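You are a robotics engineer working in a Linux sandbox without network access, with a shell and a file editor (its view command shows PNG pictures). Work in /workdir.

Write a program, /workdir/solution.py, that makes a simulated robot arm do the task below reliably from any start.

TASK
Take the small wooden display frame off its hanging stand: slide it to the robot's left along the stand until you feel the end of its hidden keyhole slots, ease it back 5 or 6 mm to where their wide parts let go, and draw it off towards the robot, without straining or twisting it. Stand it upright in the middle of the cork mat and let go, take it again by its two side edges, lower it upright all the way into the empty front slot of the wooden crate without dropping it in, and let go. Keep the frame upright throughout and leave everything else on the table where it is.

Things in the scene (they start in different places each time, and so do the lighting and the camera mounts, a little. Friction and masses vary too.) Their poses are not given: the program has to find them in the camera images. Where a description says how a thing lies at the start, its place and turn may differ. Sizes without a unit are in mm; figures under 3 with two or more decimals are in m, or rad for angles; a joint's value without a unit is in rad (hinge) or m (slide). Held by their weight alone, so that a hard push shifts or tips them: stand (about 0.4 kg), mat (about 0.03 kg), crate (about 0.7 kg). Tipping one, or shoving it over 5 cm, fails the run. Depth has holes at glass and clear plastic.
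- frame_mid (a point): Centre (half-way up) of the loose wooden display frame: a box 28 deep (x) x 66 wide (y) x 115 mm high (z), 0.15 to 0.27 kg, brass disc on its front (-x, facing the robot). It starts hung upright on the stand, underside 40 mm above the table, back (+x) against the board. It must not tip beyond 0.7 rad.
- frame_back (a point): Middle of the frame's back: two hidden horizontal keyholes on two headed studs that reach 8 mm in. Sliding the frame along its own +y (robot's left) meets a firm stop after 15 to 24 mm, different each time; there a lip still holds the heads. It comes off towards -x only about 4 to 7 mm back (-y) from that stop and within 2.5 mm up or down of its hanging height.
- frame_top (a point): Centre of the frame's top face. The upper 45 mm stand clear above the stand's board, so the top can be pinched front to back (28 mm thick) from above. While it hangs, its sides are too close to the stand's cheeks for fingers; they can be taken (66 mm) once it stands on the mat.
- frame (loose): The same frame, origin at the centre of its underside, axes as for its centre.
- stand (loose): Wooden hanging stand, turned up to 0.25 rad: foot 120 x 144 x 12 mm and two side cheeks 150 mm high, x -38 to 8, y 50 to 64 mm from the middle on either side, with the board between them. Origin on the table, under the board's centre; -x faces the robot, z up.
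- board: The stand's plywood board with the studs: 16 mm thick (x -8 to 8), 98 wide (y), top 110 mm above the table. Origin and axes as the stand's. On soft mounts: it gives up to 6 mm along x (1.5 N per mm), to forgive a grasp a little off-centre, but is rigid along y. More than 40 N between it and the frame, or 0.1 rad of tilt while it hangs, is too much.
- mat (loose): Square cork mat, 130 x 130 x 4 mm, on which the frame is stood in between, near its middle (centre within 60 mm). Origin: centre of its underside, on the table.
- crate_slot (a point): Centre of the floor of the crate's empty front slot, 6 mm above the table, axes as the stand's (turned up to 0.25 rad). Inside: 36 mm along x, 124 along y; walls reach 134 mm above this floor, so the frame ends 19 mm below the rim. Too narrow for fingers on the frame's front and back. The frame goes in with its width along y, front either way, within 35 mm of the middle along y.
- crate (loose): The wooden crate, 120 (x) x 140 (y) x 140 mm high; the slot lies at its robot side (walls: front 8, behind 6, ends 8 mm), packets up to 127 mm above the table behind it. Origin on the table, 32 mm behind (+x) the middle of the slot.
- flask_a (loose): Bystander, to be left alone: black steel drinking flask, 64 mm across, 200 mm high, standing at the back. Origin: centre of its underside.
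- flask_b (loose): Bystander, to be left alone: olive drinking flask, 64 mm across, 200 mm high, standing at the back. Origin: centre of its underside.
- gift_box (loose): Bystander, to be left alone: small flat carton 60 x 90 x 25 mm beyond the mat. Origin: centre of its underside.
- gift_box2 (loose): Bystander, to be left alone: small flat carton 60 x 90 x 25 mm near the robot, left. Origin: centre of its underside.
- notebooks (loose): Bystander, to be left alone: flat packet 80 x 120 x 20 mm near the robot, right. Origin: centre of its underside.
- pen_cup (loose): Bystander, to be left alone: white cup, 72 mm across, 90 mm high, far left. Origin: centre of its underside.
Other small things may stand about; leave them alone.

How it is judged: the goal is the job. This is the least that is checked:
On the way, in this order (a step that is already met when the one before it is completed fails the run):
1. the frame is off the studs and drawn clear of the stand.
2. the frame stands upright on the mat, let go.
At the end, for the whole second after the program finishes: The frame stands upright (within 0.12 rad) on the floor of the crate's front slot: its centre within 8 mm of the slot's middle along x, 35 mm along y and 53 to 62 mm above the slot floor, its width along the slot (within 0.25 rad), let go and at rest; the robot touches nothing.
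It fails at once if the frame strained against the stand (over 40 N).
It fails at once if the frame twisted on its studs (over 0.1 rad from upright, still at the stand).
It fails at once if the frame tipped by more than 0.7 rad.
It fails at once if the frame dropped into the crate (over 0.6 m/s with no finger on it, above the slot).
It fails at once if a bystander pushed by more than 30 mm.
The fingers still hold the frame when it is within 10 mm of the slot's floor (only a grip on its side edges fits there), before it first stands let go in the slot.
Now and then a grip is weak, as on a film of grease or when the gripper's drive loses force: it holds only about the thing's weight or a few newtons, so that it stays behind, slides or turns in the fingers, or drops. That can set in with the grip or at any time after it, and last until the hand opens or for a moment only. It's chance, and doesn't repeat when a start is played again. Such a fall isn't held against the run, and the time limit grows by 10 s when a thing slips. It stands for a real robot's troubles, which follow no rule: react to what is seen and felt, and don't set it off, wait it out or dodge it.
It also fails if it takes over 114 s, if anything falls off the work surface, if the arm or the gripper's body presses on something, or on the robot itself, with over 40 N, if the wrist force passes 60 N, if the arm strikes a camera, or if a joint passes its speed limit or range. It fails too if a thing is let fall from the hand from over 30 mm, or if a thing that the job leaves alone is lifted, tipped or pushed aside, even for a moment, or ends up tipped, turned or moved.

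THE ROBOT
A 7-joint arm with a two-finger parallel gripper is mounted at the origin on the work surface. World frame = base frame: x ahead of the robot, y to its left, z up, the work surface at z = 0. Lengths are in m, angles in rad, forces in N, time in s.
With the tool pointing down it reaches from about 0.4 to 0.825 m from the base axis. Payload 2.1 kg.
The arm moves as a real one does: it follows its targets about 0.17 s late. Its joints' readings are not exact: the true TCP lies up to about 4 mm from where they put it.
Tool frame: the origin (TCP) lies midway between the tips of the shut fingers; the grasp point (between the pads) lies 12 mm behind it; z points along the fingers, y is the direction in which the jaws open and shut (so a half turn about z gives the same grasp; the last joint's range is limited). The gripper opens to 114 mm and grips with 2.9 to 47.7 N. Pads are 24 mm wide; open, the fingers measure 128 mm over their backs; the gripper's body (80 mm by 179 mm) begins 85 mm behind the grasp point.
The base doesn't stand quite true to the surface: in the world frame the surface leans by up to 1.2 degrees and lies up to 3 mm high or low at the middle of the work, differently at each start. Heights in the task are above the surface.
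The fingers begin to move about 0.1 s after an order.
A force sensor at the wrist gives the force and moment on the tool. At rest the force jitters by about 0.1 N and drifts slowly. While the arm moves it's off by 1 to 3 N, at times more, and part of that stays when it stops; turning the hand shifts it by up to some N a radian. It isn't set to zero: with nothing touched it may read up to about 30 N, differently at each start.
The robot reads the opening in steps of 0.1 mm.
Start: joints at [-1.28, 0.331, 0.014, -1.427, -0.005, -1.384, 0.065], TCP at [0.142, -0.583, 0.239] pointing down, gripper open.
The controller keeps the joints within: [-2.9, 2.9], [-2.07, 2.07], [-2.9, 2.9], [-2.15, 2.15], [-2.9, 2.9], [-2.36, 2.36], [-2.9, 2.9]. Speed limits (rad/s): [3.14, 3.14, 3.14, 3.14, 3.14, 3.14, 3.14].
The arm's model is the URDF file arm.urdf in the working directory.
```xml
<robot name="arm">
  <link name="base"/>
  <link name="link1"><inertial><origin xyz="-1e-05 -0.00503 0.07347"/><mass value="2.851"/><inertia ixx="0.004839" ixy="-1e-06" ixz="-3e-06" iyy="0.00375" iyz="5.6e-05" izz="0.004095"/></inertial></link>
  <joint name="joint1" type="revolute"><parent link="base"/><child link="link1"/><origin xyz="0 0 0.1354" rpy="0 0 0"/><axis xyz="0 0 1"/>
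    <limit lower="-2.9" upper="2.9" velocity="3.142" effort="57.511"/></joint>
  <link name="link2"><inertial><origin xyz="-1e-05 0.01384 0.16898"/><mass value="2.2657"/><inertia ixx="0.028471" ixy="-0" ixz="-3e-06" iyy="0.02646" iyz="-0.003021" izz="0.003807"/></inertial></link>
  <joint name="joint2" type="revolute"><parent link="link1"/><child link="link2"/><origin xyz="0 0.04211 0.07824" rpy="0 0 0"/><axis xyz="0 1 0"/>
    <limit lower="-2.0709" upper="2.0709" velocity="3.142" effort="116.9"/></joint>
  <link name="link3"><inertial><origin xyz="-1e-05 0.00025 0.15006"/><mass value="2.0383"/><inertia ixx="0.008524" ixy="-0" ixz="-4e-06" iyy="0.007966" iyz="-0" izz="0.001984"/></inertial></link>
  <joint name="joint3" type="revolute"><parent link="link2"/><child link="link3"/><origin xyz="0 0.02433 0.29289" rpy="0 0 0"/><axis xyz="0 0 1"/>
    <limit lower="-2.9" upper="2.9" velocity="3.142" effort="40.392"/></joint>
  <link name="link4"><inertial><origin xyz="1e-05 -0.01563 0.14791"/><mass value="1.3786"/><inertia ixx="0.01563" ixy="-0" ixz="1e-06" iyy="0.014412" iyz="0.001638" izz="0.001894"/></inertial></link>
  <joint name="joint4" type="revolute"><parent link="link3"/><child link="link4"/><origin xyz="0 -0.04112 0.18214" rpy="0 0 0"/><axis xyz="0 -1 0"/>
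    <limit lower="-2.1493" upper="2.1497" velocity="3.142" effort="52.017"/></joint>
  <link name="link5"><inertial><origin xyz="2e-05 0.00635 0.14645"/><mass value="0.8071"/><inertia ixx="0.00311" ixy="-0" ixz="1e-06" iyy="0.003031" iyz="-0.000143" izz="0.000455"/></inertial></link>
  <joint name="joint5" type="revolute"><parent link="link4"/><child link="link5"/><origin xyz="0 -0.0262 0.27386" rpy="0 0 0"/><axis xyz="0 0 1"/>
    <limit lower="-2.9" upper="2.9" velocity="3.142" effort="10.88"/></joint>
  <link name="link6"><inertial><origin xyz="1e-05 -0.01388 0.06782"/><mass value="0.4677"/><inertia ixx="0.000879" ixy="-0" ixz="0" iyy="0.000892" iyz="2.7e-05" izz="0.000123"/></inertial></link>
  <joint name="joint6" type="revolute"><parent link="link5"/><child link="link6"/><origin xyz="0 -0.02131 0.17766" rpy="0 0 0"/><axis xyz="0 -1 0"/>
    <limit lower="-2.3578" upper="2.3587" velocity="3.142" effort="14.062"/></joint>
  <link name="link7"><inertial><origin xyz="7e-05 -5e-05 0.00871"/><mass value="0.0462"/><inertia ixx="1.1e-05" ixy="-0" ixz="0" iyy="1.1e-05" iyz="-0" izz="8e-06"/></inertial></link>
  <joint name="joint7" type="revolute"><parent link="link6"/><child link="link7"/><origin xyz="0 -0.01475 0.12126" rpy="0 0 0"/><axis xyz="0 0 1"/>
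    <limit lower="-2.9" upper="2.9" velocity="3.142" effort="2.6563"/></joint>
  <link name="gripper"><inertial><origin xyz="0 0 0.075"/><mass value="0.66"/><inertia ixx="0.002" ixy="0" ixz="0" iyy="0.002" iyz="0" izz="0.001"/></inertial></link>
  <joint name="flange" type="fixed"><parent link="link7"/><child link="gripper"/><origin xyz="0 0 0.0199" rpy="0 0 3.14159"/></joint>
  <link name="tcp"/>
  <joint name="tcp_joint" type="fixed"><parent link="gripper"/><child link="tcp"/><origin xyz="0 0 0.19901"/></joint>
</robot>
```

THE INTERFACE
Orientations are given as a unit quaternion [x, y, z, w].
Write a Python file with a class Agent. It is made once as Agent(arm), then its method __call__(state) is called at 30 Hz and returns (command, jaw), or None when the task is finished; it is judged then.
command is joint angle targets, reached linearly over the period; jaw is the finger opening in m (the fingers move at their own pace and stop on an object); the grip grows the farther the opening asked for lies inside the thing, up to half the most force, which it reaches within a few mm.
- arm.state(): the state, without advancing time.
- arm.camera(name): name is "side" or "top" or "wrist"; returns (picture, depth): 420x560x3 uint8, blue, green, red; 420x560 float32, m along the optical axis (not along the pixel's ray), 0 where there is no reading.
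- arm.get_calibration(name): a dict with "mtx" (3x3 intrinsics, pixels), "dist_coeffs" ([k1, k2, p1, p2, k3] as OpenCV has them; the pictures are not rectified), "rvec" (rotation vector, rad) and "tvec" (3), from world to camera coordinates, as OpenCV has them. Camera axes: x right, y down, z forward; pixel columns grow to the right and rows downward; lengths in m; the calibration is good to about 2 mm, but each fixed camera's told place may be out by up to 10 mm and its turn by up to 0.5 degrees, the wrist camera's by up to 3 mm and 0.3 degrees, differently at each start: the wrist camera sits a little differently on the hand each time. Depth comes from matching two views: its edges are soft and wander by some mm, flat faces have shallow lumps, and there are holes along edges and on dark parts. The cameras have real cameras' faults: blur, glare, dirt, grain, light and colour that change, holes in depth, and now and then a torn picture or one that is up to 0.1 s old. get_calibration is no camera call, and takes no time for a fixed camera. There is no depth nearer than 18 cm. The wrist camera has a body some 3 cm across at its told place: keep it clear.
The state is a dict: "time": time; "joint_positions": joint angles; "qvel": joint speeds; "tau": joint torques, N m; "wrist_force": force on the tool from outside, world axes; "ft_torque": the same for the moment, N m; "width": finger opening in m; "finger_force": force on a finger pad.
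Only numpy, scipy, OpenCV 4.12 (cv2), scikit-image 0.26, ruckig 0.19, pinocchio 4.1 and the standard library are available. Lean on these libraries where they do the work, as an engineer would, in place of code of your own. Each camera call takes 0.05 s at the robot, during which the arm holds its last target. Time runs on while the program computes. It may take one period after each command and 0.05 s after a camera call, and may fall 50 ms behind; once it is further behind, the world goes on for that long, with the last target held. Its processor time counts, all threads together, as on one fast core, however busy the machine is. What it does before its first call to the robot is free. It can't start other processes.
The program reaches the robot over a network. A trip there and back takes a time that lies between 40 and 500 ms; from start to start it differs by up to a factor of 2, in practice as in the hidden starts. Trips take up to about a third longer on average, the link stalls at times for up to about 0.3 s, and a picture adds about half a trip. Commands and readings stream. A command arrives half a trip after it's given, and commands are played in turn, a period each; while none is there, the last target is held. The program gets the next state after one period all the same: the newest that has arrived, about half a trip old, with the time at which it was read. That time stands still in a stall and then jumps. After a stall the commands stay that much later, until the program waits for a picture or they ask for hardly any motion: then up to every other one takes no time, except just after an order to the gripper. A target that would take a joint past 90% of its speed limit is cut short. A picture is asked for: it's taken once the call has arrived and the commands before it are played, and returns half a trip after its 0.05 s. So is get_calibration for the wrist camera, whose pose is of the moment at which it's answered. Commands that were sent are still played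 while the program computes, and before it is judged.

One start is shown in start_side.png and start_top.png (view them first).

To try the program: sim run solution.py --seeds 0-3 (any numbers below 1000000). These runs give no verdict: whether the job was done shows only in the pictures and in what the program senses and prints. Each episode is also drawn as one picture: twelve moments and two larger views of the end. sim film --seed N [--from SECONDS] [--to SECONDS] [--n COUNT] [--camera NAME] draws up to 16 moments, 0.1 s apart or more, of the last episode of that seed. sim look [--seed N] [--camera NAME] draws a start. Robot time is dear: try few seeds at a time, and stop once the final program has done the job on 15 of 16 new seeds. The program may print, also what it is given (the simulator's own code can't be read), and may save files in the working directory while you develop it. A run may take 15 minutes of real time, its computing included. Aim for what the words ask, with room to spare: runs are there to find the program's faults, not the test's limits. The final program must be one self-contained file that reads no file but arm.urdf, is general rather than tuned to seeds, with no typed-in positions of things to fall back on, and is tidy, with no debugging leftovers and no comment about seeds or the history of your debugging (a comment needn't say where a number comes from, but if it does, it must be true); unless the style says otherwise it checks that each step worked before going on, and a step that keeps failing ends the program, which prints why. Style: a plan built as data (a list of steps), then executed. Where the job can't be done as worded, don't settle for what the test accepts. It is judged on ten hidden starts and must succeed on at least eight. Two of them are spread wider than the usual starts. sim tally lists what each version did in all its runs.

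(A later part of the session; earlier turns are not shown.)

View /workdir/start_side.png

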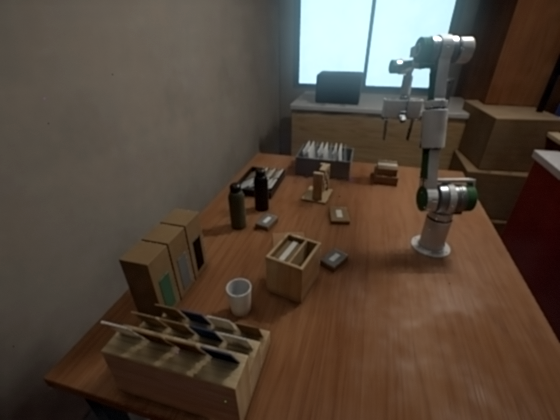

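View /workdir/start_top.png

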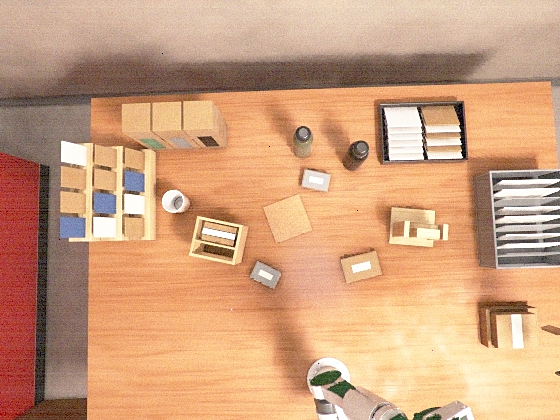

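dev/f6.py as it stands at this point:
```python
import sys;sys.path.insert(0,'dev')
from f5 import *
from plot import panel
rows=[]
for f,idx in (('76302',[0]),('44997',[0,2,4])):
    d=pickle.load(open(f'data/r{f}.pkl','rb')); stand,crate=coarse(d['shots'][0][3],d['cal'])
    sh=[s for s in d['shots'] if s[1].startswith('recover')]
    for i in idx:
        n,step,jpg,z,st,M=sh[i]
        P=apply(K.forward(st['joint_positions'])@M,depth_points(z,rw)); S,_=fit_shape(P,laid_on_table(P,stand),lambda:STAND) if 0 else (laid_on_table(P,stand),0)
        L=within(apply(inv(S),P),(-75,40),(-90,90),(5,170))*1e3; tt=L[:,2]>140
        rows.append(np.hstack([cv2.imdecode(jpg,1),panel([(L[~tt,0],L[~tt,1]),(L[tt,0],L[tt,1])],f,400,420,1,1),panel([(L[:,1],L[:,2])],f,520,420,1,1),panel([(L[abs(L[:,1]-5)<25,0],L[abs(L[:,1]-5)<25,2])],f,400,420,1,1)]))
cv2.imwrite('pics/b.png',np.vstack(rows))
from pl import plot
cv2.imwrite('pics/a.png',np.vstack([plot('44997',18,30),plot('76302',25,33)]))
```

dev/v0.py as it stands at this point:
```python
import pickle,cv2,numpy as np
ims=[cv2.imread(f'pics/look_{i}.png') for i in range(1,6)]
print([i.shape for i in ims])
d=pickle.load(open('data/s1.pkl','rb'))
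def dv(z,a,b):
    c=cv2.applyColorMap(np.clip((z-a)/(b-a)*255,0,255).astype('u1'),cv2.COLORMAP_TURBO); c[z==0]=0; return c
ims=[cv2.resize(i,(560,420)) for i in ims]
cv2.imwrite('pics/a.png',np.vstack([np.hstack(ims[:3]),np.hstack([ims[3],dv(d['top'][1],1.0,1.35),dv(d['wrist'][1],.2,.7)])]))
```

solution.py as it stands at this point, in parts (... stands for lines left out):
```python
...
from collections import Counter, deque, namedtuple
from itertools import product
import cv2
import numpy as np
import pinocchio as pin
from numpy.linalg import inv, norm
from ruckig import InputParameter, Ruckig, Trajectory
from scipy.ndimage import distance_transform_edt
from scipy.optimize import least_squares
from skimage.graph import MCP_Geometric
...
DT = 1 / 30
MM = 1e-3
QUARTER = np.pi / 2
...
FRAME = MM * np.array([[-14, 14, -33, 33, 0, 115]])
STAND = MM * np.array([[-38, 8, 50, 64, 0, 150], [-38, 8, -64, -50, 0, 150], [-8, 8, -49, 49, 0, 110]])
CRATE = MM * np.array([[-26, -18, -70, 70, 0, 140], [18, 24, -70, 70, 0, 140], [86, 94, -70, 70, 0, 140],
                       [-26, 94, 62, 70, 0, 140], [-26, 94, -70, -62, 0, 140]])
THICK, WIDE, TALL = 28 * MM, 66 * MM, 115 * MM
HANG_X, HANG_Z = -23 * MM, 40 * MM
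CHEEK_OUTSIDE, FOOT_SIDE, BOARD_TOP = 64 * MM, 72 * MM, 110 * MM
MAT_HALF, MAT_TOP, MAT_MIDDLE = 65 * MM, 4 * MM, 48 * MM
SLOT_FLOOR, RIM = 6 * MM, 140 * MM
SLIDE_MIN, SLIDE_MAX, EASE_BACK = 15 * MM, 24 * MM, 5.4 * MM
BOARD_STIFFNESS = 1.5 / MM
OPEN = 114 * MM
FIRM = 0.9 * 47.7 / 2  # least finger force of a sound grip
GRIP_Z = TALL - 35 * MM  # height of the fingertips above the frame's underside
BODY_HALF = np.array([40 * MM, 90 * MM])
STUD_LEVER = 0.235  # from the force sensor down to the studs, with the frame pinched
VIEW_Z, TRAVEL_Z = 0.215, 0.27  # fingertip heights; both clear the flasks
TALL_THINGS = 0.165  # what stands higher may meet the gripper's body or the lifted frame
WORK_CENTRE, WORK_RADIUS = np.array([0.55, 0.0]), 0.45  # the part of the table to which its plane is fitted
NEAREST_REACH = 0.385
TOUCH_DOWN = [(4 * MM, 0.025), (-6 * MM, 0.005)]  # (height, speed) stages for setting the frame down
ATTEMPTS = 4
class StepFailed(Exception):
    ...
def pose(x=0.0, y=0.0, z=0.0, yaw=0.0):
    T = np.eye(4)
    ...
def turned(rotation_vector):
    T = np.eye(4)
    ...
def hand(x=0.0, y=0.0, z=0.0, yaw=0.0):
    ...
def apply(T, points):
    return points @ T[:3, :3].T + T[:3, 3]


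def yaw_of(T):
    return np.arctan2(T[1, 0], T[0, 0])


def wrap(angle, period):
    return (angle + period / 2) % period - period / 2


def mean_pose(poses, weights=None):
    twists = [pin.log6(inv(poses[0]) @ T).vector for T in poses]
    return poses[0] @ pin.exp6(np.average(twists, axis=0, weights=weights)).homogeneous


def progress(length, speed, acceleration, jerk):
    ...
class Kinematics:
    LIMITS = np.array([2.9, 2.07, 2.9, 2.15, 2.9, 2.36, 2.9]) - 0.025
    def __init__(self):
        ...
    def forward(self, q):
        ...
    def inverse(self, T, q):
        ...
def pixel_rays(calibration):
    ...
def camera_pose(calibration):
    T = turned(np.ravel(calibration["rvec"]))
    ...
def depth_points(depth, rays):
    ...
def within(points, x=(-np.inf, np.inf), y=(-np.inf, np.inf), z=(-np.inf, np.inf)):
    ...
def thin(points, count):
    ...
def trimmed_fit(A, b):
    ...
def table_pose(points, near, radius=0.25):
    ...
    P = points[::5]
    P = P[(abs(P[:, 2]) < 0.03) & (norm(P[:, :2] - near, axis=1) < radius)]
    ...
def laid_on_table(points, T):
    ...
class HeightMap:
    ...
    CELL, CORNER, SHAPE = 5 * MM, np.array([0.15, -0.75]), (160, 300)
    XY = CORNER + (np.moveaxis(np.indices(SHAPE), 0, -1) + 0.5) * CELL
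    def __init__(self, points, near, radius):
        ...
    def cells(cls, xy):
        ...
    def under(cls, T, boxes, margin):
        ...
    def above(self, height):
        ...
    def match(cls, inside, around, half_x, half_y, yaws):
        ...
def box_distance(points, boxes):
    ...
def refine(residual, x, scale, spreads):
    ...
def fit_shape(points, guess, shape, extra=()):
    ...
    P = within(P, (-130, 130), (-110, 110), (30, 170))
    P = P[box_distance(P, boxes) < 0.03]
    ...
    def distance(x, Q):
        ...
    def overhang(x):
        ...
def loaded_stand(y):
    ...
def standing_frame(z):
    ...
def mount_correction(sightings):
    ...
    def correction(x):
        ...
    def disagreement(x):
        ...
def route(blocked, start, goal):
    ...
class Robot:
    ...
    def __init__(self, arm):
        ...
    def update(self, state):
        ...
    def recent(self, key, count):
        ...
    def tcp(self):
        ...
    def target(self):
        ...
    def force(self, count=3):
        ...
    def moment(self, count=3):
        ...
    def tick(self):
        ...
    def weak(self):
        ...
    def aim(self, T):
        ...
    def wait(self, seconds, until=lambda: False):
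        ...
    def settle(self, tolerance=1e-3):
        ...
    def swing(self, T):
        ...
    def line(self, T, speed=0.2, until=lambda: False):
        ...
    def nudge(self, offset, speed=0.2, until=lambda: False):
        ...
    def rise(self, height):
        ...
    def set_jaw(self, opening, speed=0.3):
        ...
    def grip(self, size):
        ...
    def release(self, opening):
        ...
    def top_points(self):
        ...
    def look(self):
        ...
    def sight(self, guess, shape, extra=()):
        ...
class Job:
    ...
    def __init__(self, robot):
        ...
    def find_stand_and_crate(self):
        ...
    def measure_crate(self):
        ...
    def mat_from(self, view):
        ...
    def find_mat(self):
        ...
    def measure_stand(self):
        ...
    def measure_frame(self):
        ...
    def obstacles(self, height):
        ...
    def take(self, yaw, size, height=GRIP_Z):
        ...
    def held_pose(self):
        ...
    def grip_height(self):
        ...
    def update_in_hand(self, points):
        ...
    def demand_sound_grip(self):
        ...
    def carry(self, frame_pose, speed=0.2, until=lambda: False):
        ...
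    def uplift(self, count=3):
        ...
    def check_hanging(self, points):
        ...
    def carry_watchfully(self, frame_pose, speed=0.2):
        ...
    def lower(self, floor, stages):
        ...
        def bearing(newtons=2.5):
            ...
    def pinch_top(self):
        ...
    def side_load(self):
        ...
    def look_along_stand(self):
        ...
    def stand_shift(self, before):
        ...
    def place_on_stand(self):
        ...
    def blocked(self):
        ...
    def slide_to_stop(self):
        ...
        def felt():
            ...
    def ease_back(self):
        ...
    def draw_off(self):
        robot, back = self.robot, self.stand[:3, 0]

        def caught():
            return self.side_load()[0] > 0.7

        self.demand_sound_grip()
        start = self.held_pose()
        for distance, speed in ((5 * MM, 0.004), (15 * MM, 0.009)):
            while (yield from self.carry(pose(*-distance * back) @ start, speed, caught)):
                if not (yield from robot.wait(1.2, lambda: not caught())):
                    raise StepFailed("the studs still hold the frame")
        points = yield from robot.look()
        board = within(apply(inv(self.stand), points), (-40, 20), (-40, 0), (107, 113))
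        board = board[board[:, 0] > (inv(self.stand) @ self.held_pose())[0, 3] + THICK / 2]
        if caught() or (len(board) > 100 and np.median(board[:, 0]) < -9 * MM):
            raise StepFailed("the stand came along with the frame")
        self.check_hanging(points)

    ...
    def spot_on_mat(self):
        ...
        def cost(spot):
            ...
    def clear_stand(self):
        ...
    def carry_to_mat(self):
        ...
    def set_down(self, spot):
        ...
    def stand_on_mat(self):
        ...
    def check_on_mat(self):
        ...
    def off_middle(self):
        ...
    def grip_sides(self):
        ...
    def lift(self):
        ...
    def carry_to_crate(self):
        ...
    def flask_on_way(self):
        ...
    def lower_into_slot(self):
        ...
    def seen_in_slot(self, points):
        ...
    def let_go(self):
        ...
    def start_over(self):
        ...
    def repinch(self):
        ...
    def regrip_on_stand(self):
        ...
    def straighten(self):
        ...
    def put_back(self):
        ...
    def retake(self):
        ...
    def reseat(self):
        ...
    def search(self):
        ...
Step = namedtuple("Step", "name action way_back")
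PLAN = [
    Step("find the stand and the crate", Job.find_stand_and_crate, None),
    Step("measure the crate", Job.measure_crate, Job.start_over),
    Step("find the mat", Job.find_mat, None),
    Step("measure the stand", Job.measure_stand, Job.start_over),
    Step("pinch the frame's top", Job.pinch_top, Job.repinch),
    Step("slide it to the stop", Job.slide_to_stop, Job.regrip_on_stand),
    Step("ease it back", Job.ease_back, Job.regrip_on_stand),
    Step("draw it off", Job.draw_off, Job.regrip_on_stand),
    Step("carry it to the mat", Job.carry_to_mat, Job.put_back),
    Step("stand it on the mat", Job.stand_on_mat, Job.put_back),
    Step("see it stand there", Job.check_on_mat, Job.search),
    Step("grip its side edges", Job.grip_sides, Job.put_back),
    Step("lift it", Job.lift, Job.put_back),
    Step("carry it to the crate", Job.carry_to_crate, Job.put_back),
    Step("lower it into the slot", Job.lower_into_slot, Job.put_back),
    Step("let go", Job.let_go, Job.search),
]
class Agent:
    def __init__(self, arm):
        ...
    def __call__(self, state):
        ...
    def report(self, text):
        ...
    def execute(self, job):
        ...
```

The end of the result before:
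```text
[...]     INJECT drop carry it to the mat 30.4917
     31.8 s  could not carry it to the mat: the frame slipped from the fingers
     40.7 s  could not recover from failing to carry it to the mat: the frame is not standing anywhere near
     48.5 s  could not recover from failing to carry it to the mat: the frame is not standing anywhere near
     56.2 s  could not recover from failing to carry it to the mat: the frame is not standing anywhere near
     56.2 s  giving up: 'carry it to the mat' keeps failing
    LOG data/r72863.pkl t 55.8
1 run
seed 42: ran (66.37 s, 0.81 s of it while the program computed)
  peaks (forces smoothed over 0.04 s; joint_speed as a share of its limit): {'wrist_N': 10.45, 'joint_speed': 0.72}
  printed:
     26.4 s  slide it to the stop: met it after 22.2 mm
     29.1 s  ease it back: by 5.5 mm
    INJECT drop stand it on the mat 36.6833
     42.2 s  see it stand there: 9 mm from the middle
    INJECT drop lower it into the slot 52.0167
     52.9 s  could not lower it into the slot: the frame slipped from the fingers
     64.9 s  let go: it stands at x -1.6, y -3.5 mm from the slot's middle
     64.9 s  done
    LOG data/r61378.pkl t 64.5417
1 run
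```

```bash
cd /workdir; python - <<'E'
s=open('solution.py').read()
a='''def wrap(angle, period):
    return (angle + period / 2) % period - period / 2


'''
assert a in s; s=s.replace(a,'')
a="(-40, 20), (-40, 0), (107, 113))"; assert a in s
s=s.replace(a,"(-40, 20), (-40, 0), BOARD_TOP / MM + np.array([-3, 3]))")
open('solution.py','w').write(s)
E
awk 'length>120' solution.py; for n in $(grep -oP "\b[A-Z][A-Z_]{2,}\b" solution.py | sort -u); do c=$(grep -ow $n solution.py | wc -l); [ $c -lt 2 ] && echo once $n; done; sim run solution.py --seeds 100-115 | tee final1.txt | grep -v "printed:"
```

```text
once BORDER_CONSTANT
once LOCAL_WORLD_ALIGNED
once TERM_CRITERIA_COUNT
seed 100: ran (62.47 s, 0.75 s of it while the program computed)
  peaks (forces smoothed over 0.04 s; joint_speed as a share of its limit): {'wrist_N': 9.67, 'joint_speed': 0.72}
     22.8 s  slide it to the stop: met it after 16.3 mm
     25.2 s  ease it back: by 5.6 mm
     43.4 s  see it stand there: 1 mm from the middle
     58.3 s  lower it into the slot: felt the floor +0.1 mm from where expected
     61.1 s  let go: it stands at x -0.1, y -0.1 mm from the slot's middle
     61.1 s  done
seed 101: ran (60.11 s, 0.8 s of it while the program computed)
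  peaks (forces smoothed over 0.04 s; joint_speed as a share of its limit): {'wrist_N': 9.08, 'joint_speed': 0.74}
     23.5 s  slide it to the stop: met it after 18.4 mm
     26.0 s  ease it back: by 5.4 mm
     41.0 s  see it stand there: 0 mm from the middle
     56.2 s  lower it into the slot: felt the floor +0.1 mm from where expected
     58.7 s  let go: it stands at x -0.3, y -0.9 mm from the slot's middle
     58.7 s  done
seed 102: ran (64.98 s, 0.88 s of it while the program computed)
  peaks (forces smoothed over 0.04 s; joint_speed as a share of its limit): {'wrist_N': 9.34, 'joint_speed': 0.72}
     25.5 s  slide it to the stop: met it after 25.6 mm
     29.7 s  ease it back: by 5.1 mm
     44.7 s  see it stand there: 1 mm from the middle
     60.9 s  lower it into the slot: felt the floor -0.2 mm from where expected
     63.6 s  let go: it stands at x -0.1, y -0.3 mm from the slot's middle
     63.6 s  done
seed 103: ran (66.67 s, 0.78 s of it while the program computed)
  peaks (forces smoothed over 0.04 s; joint_speed as a share of its limit): {'wrist_N': 11.15, 'joint_speed': 0.74}
     27.4 s  slide it to the stop: met it after 20.9 mm
     29.5 s  ease it back: by 5.2 mm
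     44.8 s  see it stand there: 1 mm from the middle
     62.2 s  lower it into the slot: felt the floor +0.1 mm from where expected
     65.2 s  let go: it stands at x +0.2, y -0.9 mm from the slot's middle
     65.2 s  done
seed 104: ran (66.93 s, 0.78 s of it while the program computed)
  peaks (forces smoothed over 0.04 s; joint_speed as a share of its limit): {'wrist_N': 10.37, 'joint_speed': 0.72}
     20.4 s  could not slide it to the stop: the grip went weak
     29.3 s  slide it to the stop: met it after 26.1 mm
     31.7 s  ease it back: by 5.7 mm
     46.7 s  see it stand there: 0 mm from the middle
     62.8 s  lower it into the slot: felt the floor +0.1 mm from where expected
     65.5 s  let go: it stands at x -0.3, y -0.3 mm from the slot's middle
     65.5 s  done
seed 105: ran (60.76 s, 0.78 s of it while the program computed)
  peaks (forces smoothed over 0.04 s; joint_speed as a share of its limit): {'wrist_N': 8.92, 'joint_speed': 0.72}
     24.2 s  slide it to the stop: met it after 20.7 mm
     26.0 s  ease it back: by 5.5 mm
     40.9 s  see it stand there: 1 mm from the middle
     56.8 s  lower it into the slot: felt the floor +0.1 mm from where expected
     59.4 s  let go: it stands at x -0.3, y -0.1 mm from the slot's middle
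     59.4 s  done
seed 106: ran (63.48 s, 0.68 s of it while the program computed)
  peaks (forces smoothed over 0.04 s; joint_speed as a share of its limit): {'wrist_N': 9.17, 'joint_speed': 0.74}
     26.4 s  slide it to the stop: met it after 19.5 mm
     28.4 s  ease it back: by 5.3 mm
     43.7 s  see it stand there: 1 mm from the middle
     59.4 s  lower it into the slot: felt the floor -0.1 mm from where expected
     62.1 s  let go: it stands at x -0.1, y -1.0 mm from the slot's middle
     62.1 s  done
seed 107: ran (65.77 s, 0.76 s of it while the program computed)
  peaks (forces smoothed over 0.04 s; joint_speed as a share of its limit): {'wrist_N': 13.77, 'joint_speed': 0.71}
     27.6 s  slide it to the stop: met it after 24.3 mm
     29.5 s  ease it back: by 5.8 mm
     44.2 s  see it stand there: 1 mm from the middle
     61.3 s  lower it into the slot: felt the floor +0.1 mm from where expected
     64.3 s  let go: it stands at x -0.5, y +0.4 mm from the slot's middle
     64.3 s  done
seed 108: ran (58.8 s, 0.74 s of it while the program computed)
  peaks (forces smoothed over 0.04 s; joint_speed as a share of its limit): {'wrist_N': 8.36, 'joint_speed': 0.72}
     22.8 s  slide it to the stop: met it after 20.2 mm
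     24.5 s  ease it back: by 5.9 mm
     38.8 s  see it stand there: 1 mm from the middle
     54.6 s  lower it into the slot: felt the floor -0.0 mm from where expected
     57.4 s  let go: it stands at x -0.4, y -0.2 mm from the slot's middle
     57.4 s  done
seed 109: ran (61.68 s, 0.66 s of it while the program computed)
  peaks (forces smoothed over 0.04 s; joint_speed as a share of its limit): {'wrist_N': 10.81, 'joint_speed': 0.72}
     25.0 s  slide it to the stop: met it after 16.5 mm
     27.0 s  ease it back: by 5.7 mm
     41.7 s  see it stand there: 1 mm from the middle
     57.4 s  lower it into the slot: felt the floor +0.2 mm from where expected
     60.3 s  let go: it stands at x -0.1, y -0.7 mm from the slot's middle
     60.3 s  done
seed 110: ran (63.33 s, 0.78 s of it while the program computed)
  peaks (forces smoothed over 0.04 s; joint_speed as a share of its limit): {'wrist_N': 8.4, 'joint_speed': 0.74}
     26.3 s  slide it to the stop: met it after 21.0 mm
     28.7 s  ease it back: by 5.7 mm
     44.2 s  see it stand there: 0 mm from the middle
     59.4 s  lower it into the slot: felt the floor -0.1 mm from where expected
     61.9 s  let go: it stands at x -0.3, y -0.5 mm from the slot's middle
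     61.9 s  done
seed 111: ran (66.5 s, 0.73 s of it while the program computed)
  peaks (forces smoothed over 0.04 s; joint_speed as a share of its limit): {'wrist_N': 9.64, 'joint_speed': 0.72}
     26.6 s  slide it to the stop: met it after 23.1 mm
     29.8 s  ease it back: by 5.5 mm
     46.5 s  see it stand there: 1 mm from the middle
     62.3 s  lower it into the slot: felt the floor +0.0 mm from where expected
     65.1 s  let go: it stands at x -0.1, y +0.1 mm from the slot's middle
     65.1 s  done
seed 112: ran (70.34 s, 0.76 s of it while the program computed)
  peaks (forces smoothed over 0.04 s; joint_speed as a share of its limit): {'wrist_N': 9.44, 'joint_speed': 0.71}
     28.7 s  slide it to the stop: met it after 25.4 mm
     33.6 s  ease it back: by 5.4 mm
     50.1 s  see it stand there: 2 mm from the middle
     66.1 s  lower it into the slot: felt the floor -0.0 mm from where expected
     68.9 s  let go: it stands at x -0.5, y -0.5 mm from the slot's middle
     68.9 s  done
seed 113: ran (67.78 s, 0.77 s of it while the program computed)
  peaks (forces smoothed over 0.04 s; joint_speed as a share of its limit): {'wrist_N': 10.79, 'joint_speed': 0.72}
     27.4 s  slide it to the stop: met it after 21.1 mm
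     30.4 s  ease it back: by 5.2 mm
     46.9 s  see it stand there: 1 mm from the middle
     63.4 s  lower it into the slot: felt the floor +0.0 mm from where expected
     66.3 s  let go: it stands at x -0.6, y -0.5 mm from the slot's middle
     66.3 s  done
seed 114: ran (61.33 s, 0.72 s of it while the program computed)
  peaks (forces smoothed over 0.04 s; joint_speed as a share of its limit): {'wrist_N': 9.0, 'joint_speed': 0.74}
     25.8 s  slide it to the stop: met it after 24.2 mm
     27.8 s  ease it back: by 5.9 mm
     42.0 s  see it stand there: 1 mm from the middle
     57.3 s  lower it into the slot: felt the floor +0.3 mm from where expected
     59.9 s  let go: it stands at x -0.1, y -0.4 mm from the slot's middle
     59.9 s  done
seed 115: ran (63.58 s, 0.73 s of it while the program computed)
  peaks (forces smoothed over 0.04 s; joint_speed as a share of its limit): {'wrist_N': 7.98, 'joint_speed': 0.73}
     27.2 s  slide it to the stop: met it after 24.6 mm
     29.0 s  ease it back: by 5.2 mm
     44.4 s  see it stand there: 0 mm from the middle
     59.6 s  lower it into the slot: felt the floor +0.0 mm from where expected
     62.2 s  let go: it stands at x -0.0, y -1.1 mm from the slot's middle
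     62.2 s  done
seed 100 drawn, picture: /workdir/pics/film_75_100.png
seed 101 drawn, picture: /workdir/pics/film_75_101.png
seed 102 drawn, picture: /workdir/pics/film_75_102.png
seed 103 drawn, picture: /workdir/pics/film_75_103.png
seed 104 drawn, picture: /workdir/pics/film_75_104.png
seed 105 drawn, picture: /workdir/pics/film_75_105.png
seed 106 drawn, picture: /workdir/pics/film_75_106.png
seed 107 drawn, picture: /workdir/pics/film_75_107.png
seed 108 drawn, picture: /workdir/pics/film_75_108.png
seed 109 drawn, picture: /workdir/pics/film_75_109.png
seed 110 drawn, picture: /workdir/pics/film_75_110.png
seed 111 drawn, picture: /workdir/pics/film_75_111.png
seed 112 drawn, picture: /workdir/pics/film_75_112.png
seed 113 drawn, picture: /workdir/pics/film_75_113.png
seed 114 drawn, picture: /workdir/pics/film_75_114.png
seed 115 drawn, picture: /workdir/pics/film_75_115.png
16 run
```

```bash
cd /workdir; rm -f pics/part_*; for s in $(seq 100 115); do sim film --seed $s --from 0 --to 200 --n 2 --camera top >/dev/null; done; python - <<'E'
import cv2,glob,numpy as np
out=[];ends=[]
for s in range(100,116):
    im=cv2.imread(glob.glob(f'pics/part_*_{s}.png')[0]); 
    if s==100: print(im.shape)
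    f=cv2.imread(f'pics/film_75_{s}.png'); ends.append(cv2.putText(f[675:,:600][40:330,100:500].copy(),str(s),(5,20),0,.7,(0,255,255),2))
    out.append(im)
cv2.imwrite('pics/b.png',np.vstack([np.hstack(ends[i:i+4]) for i in range(0,16,4)]))
cv2.imwrite('pics/a.png',out[0])
E
sim tally | tail -8
```

View /workdir/pics/b.png

View /workdir/pics/a.png

```text
(450, 1200, 3)
version 13, dev/try.py: 1 runs, on seeds 21; peak wrist force 9 N, highest fall 15 mm, largest shift of a thing to be left alone 0 mm
version 14, dev/try.py: 1 runs, on seeds 20; peak wrist force 9 N, highest fall 120 mm, largest shift of a thing to be left alone 0 mm
version 15, dev/try.py: 12 runs, on seeds 22-33; peak wrist force 15 N, highest fall 0 mm, largest shift of a thing to be left alone 0 mm
version 16, dev/try.py: 1 runs, on seeds 34; peak wrist force 11 N, highest fall 8 mm, largest shift of a thing to be left alone 0 mm
version 17, dev/try.py: 6 runs, on seeds 35-40; peak wrist force 13 N, highest fall 0 mm, largest shift of a thing to be left alone 0 mm
version 18, dev/try.py: 1 runs, on seeds 41; peak wrist force 6 N, highest fall 18 mm, largest shift of a thing to be left alone 0 mm
version 19, dev/try.py: 1 runs, on seeds 42; peak wrist force 10 N, highest fall 110 mm, largest shift of a thing to be left alone 0 mm
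version 20, solution.py as it stands: 16 runs, on seeds 100-115; peak wrist force 14 N, highest fall 0 mm, largest shift of a thing to be left alone 4 mm
```

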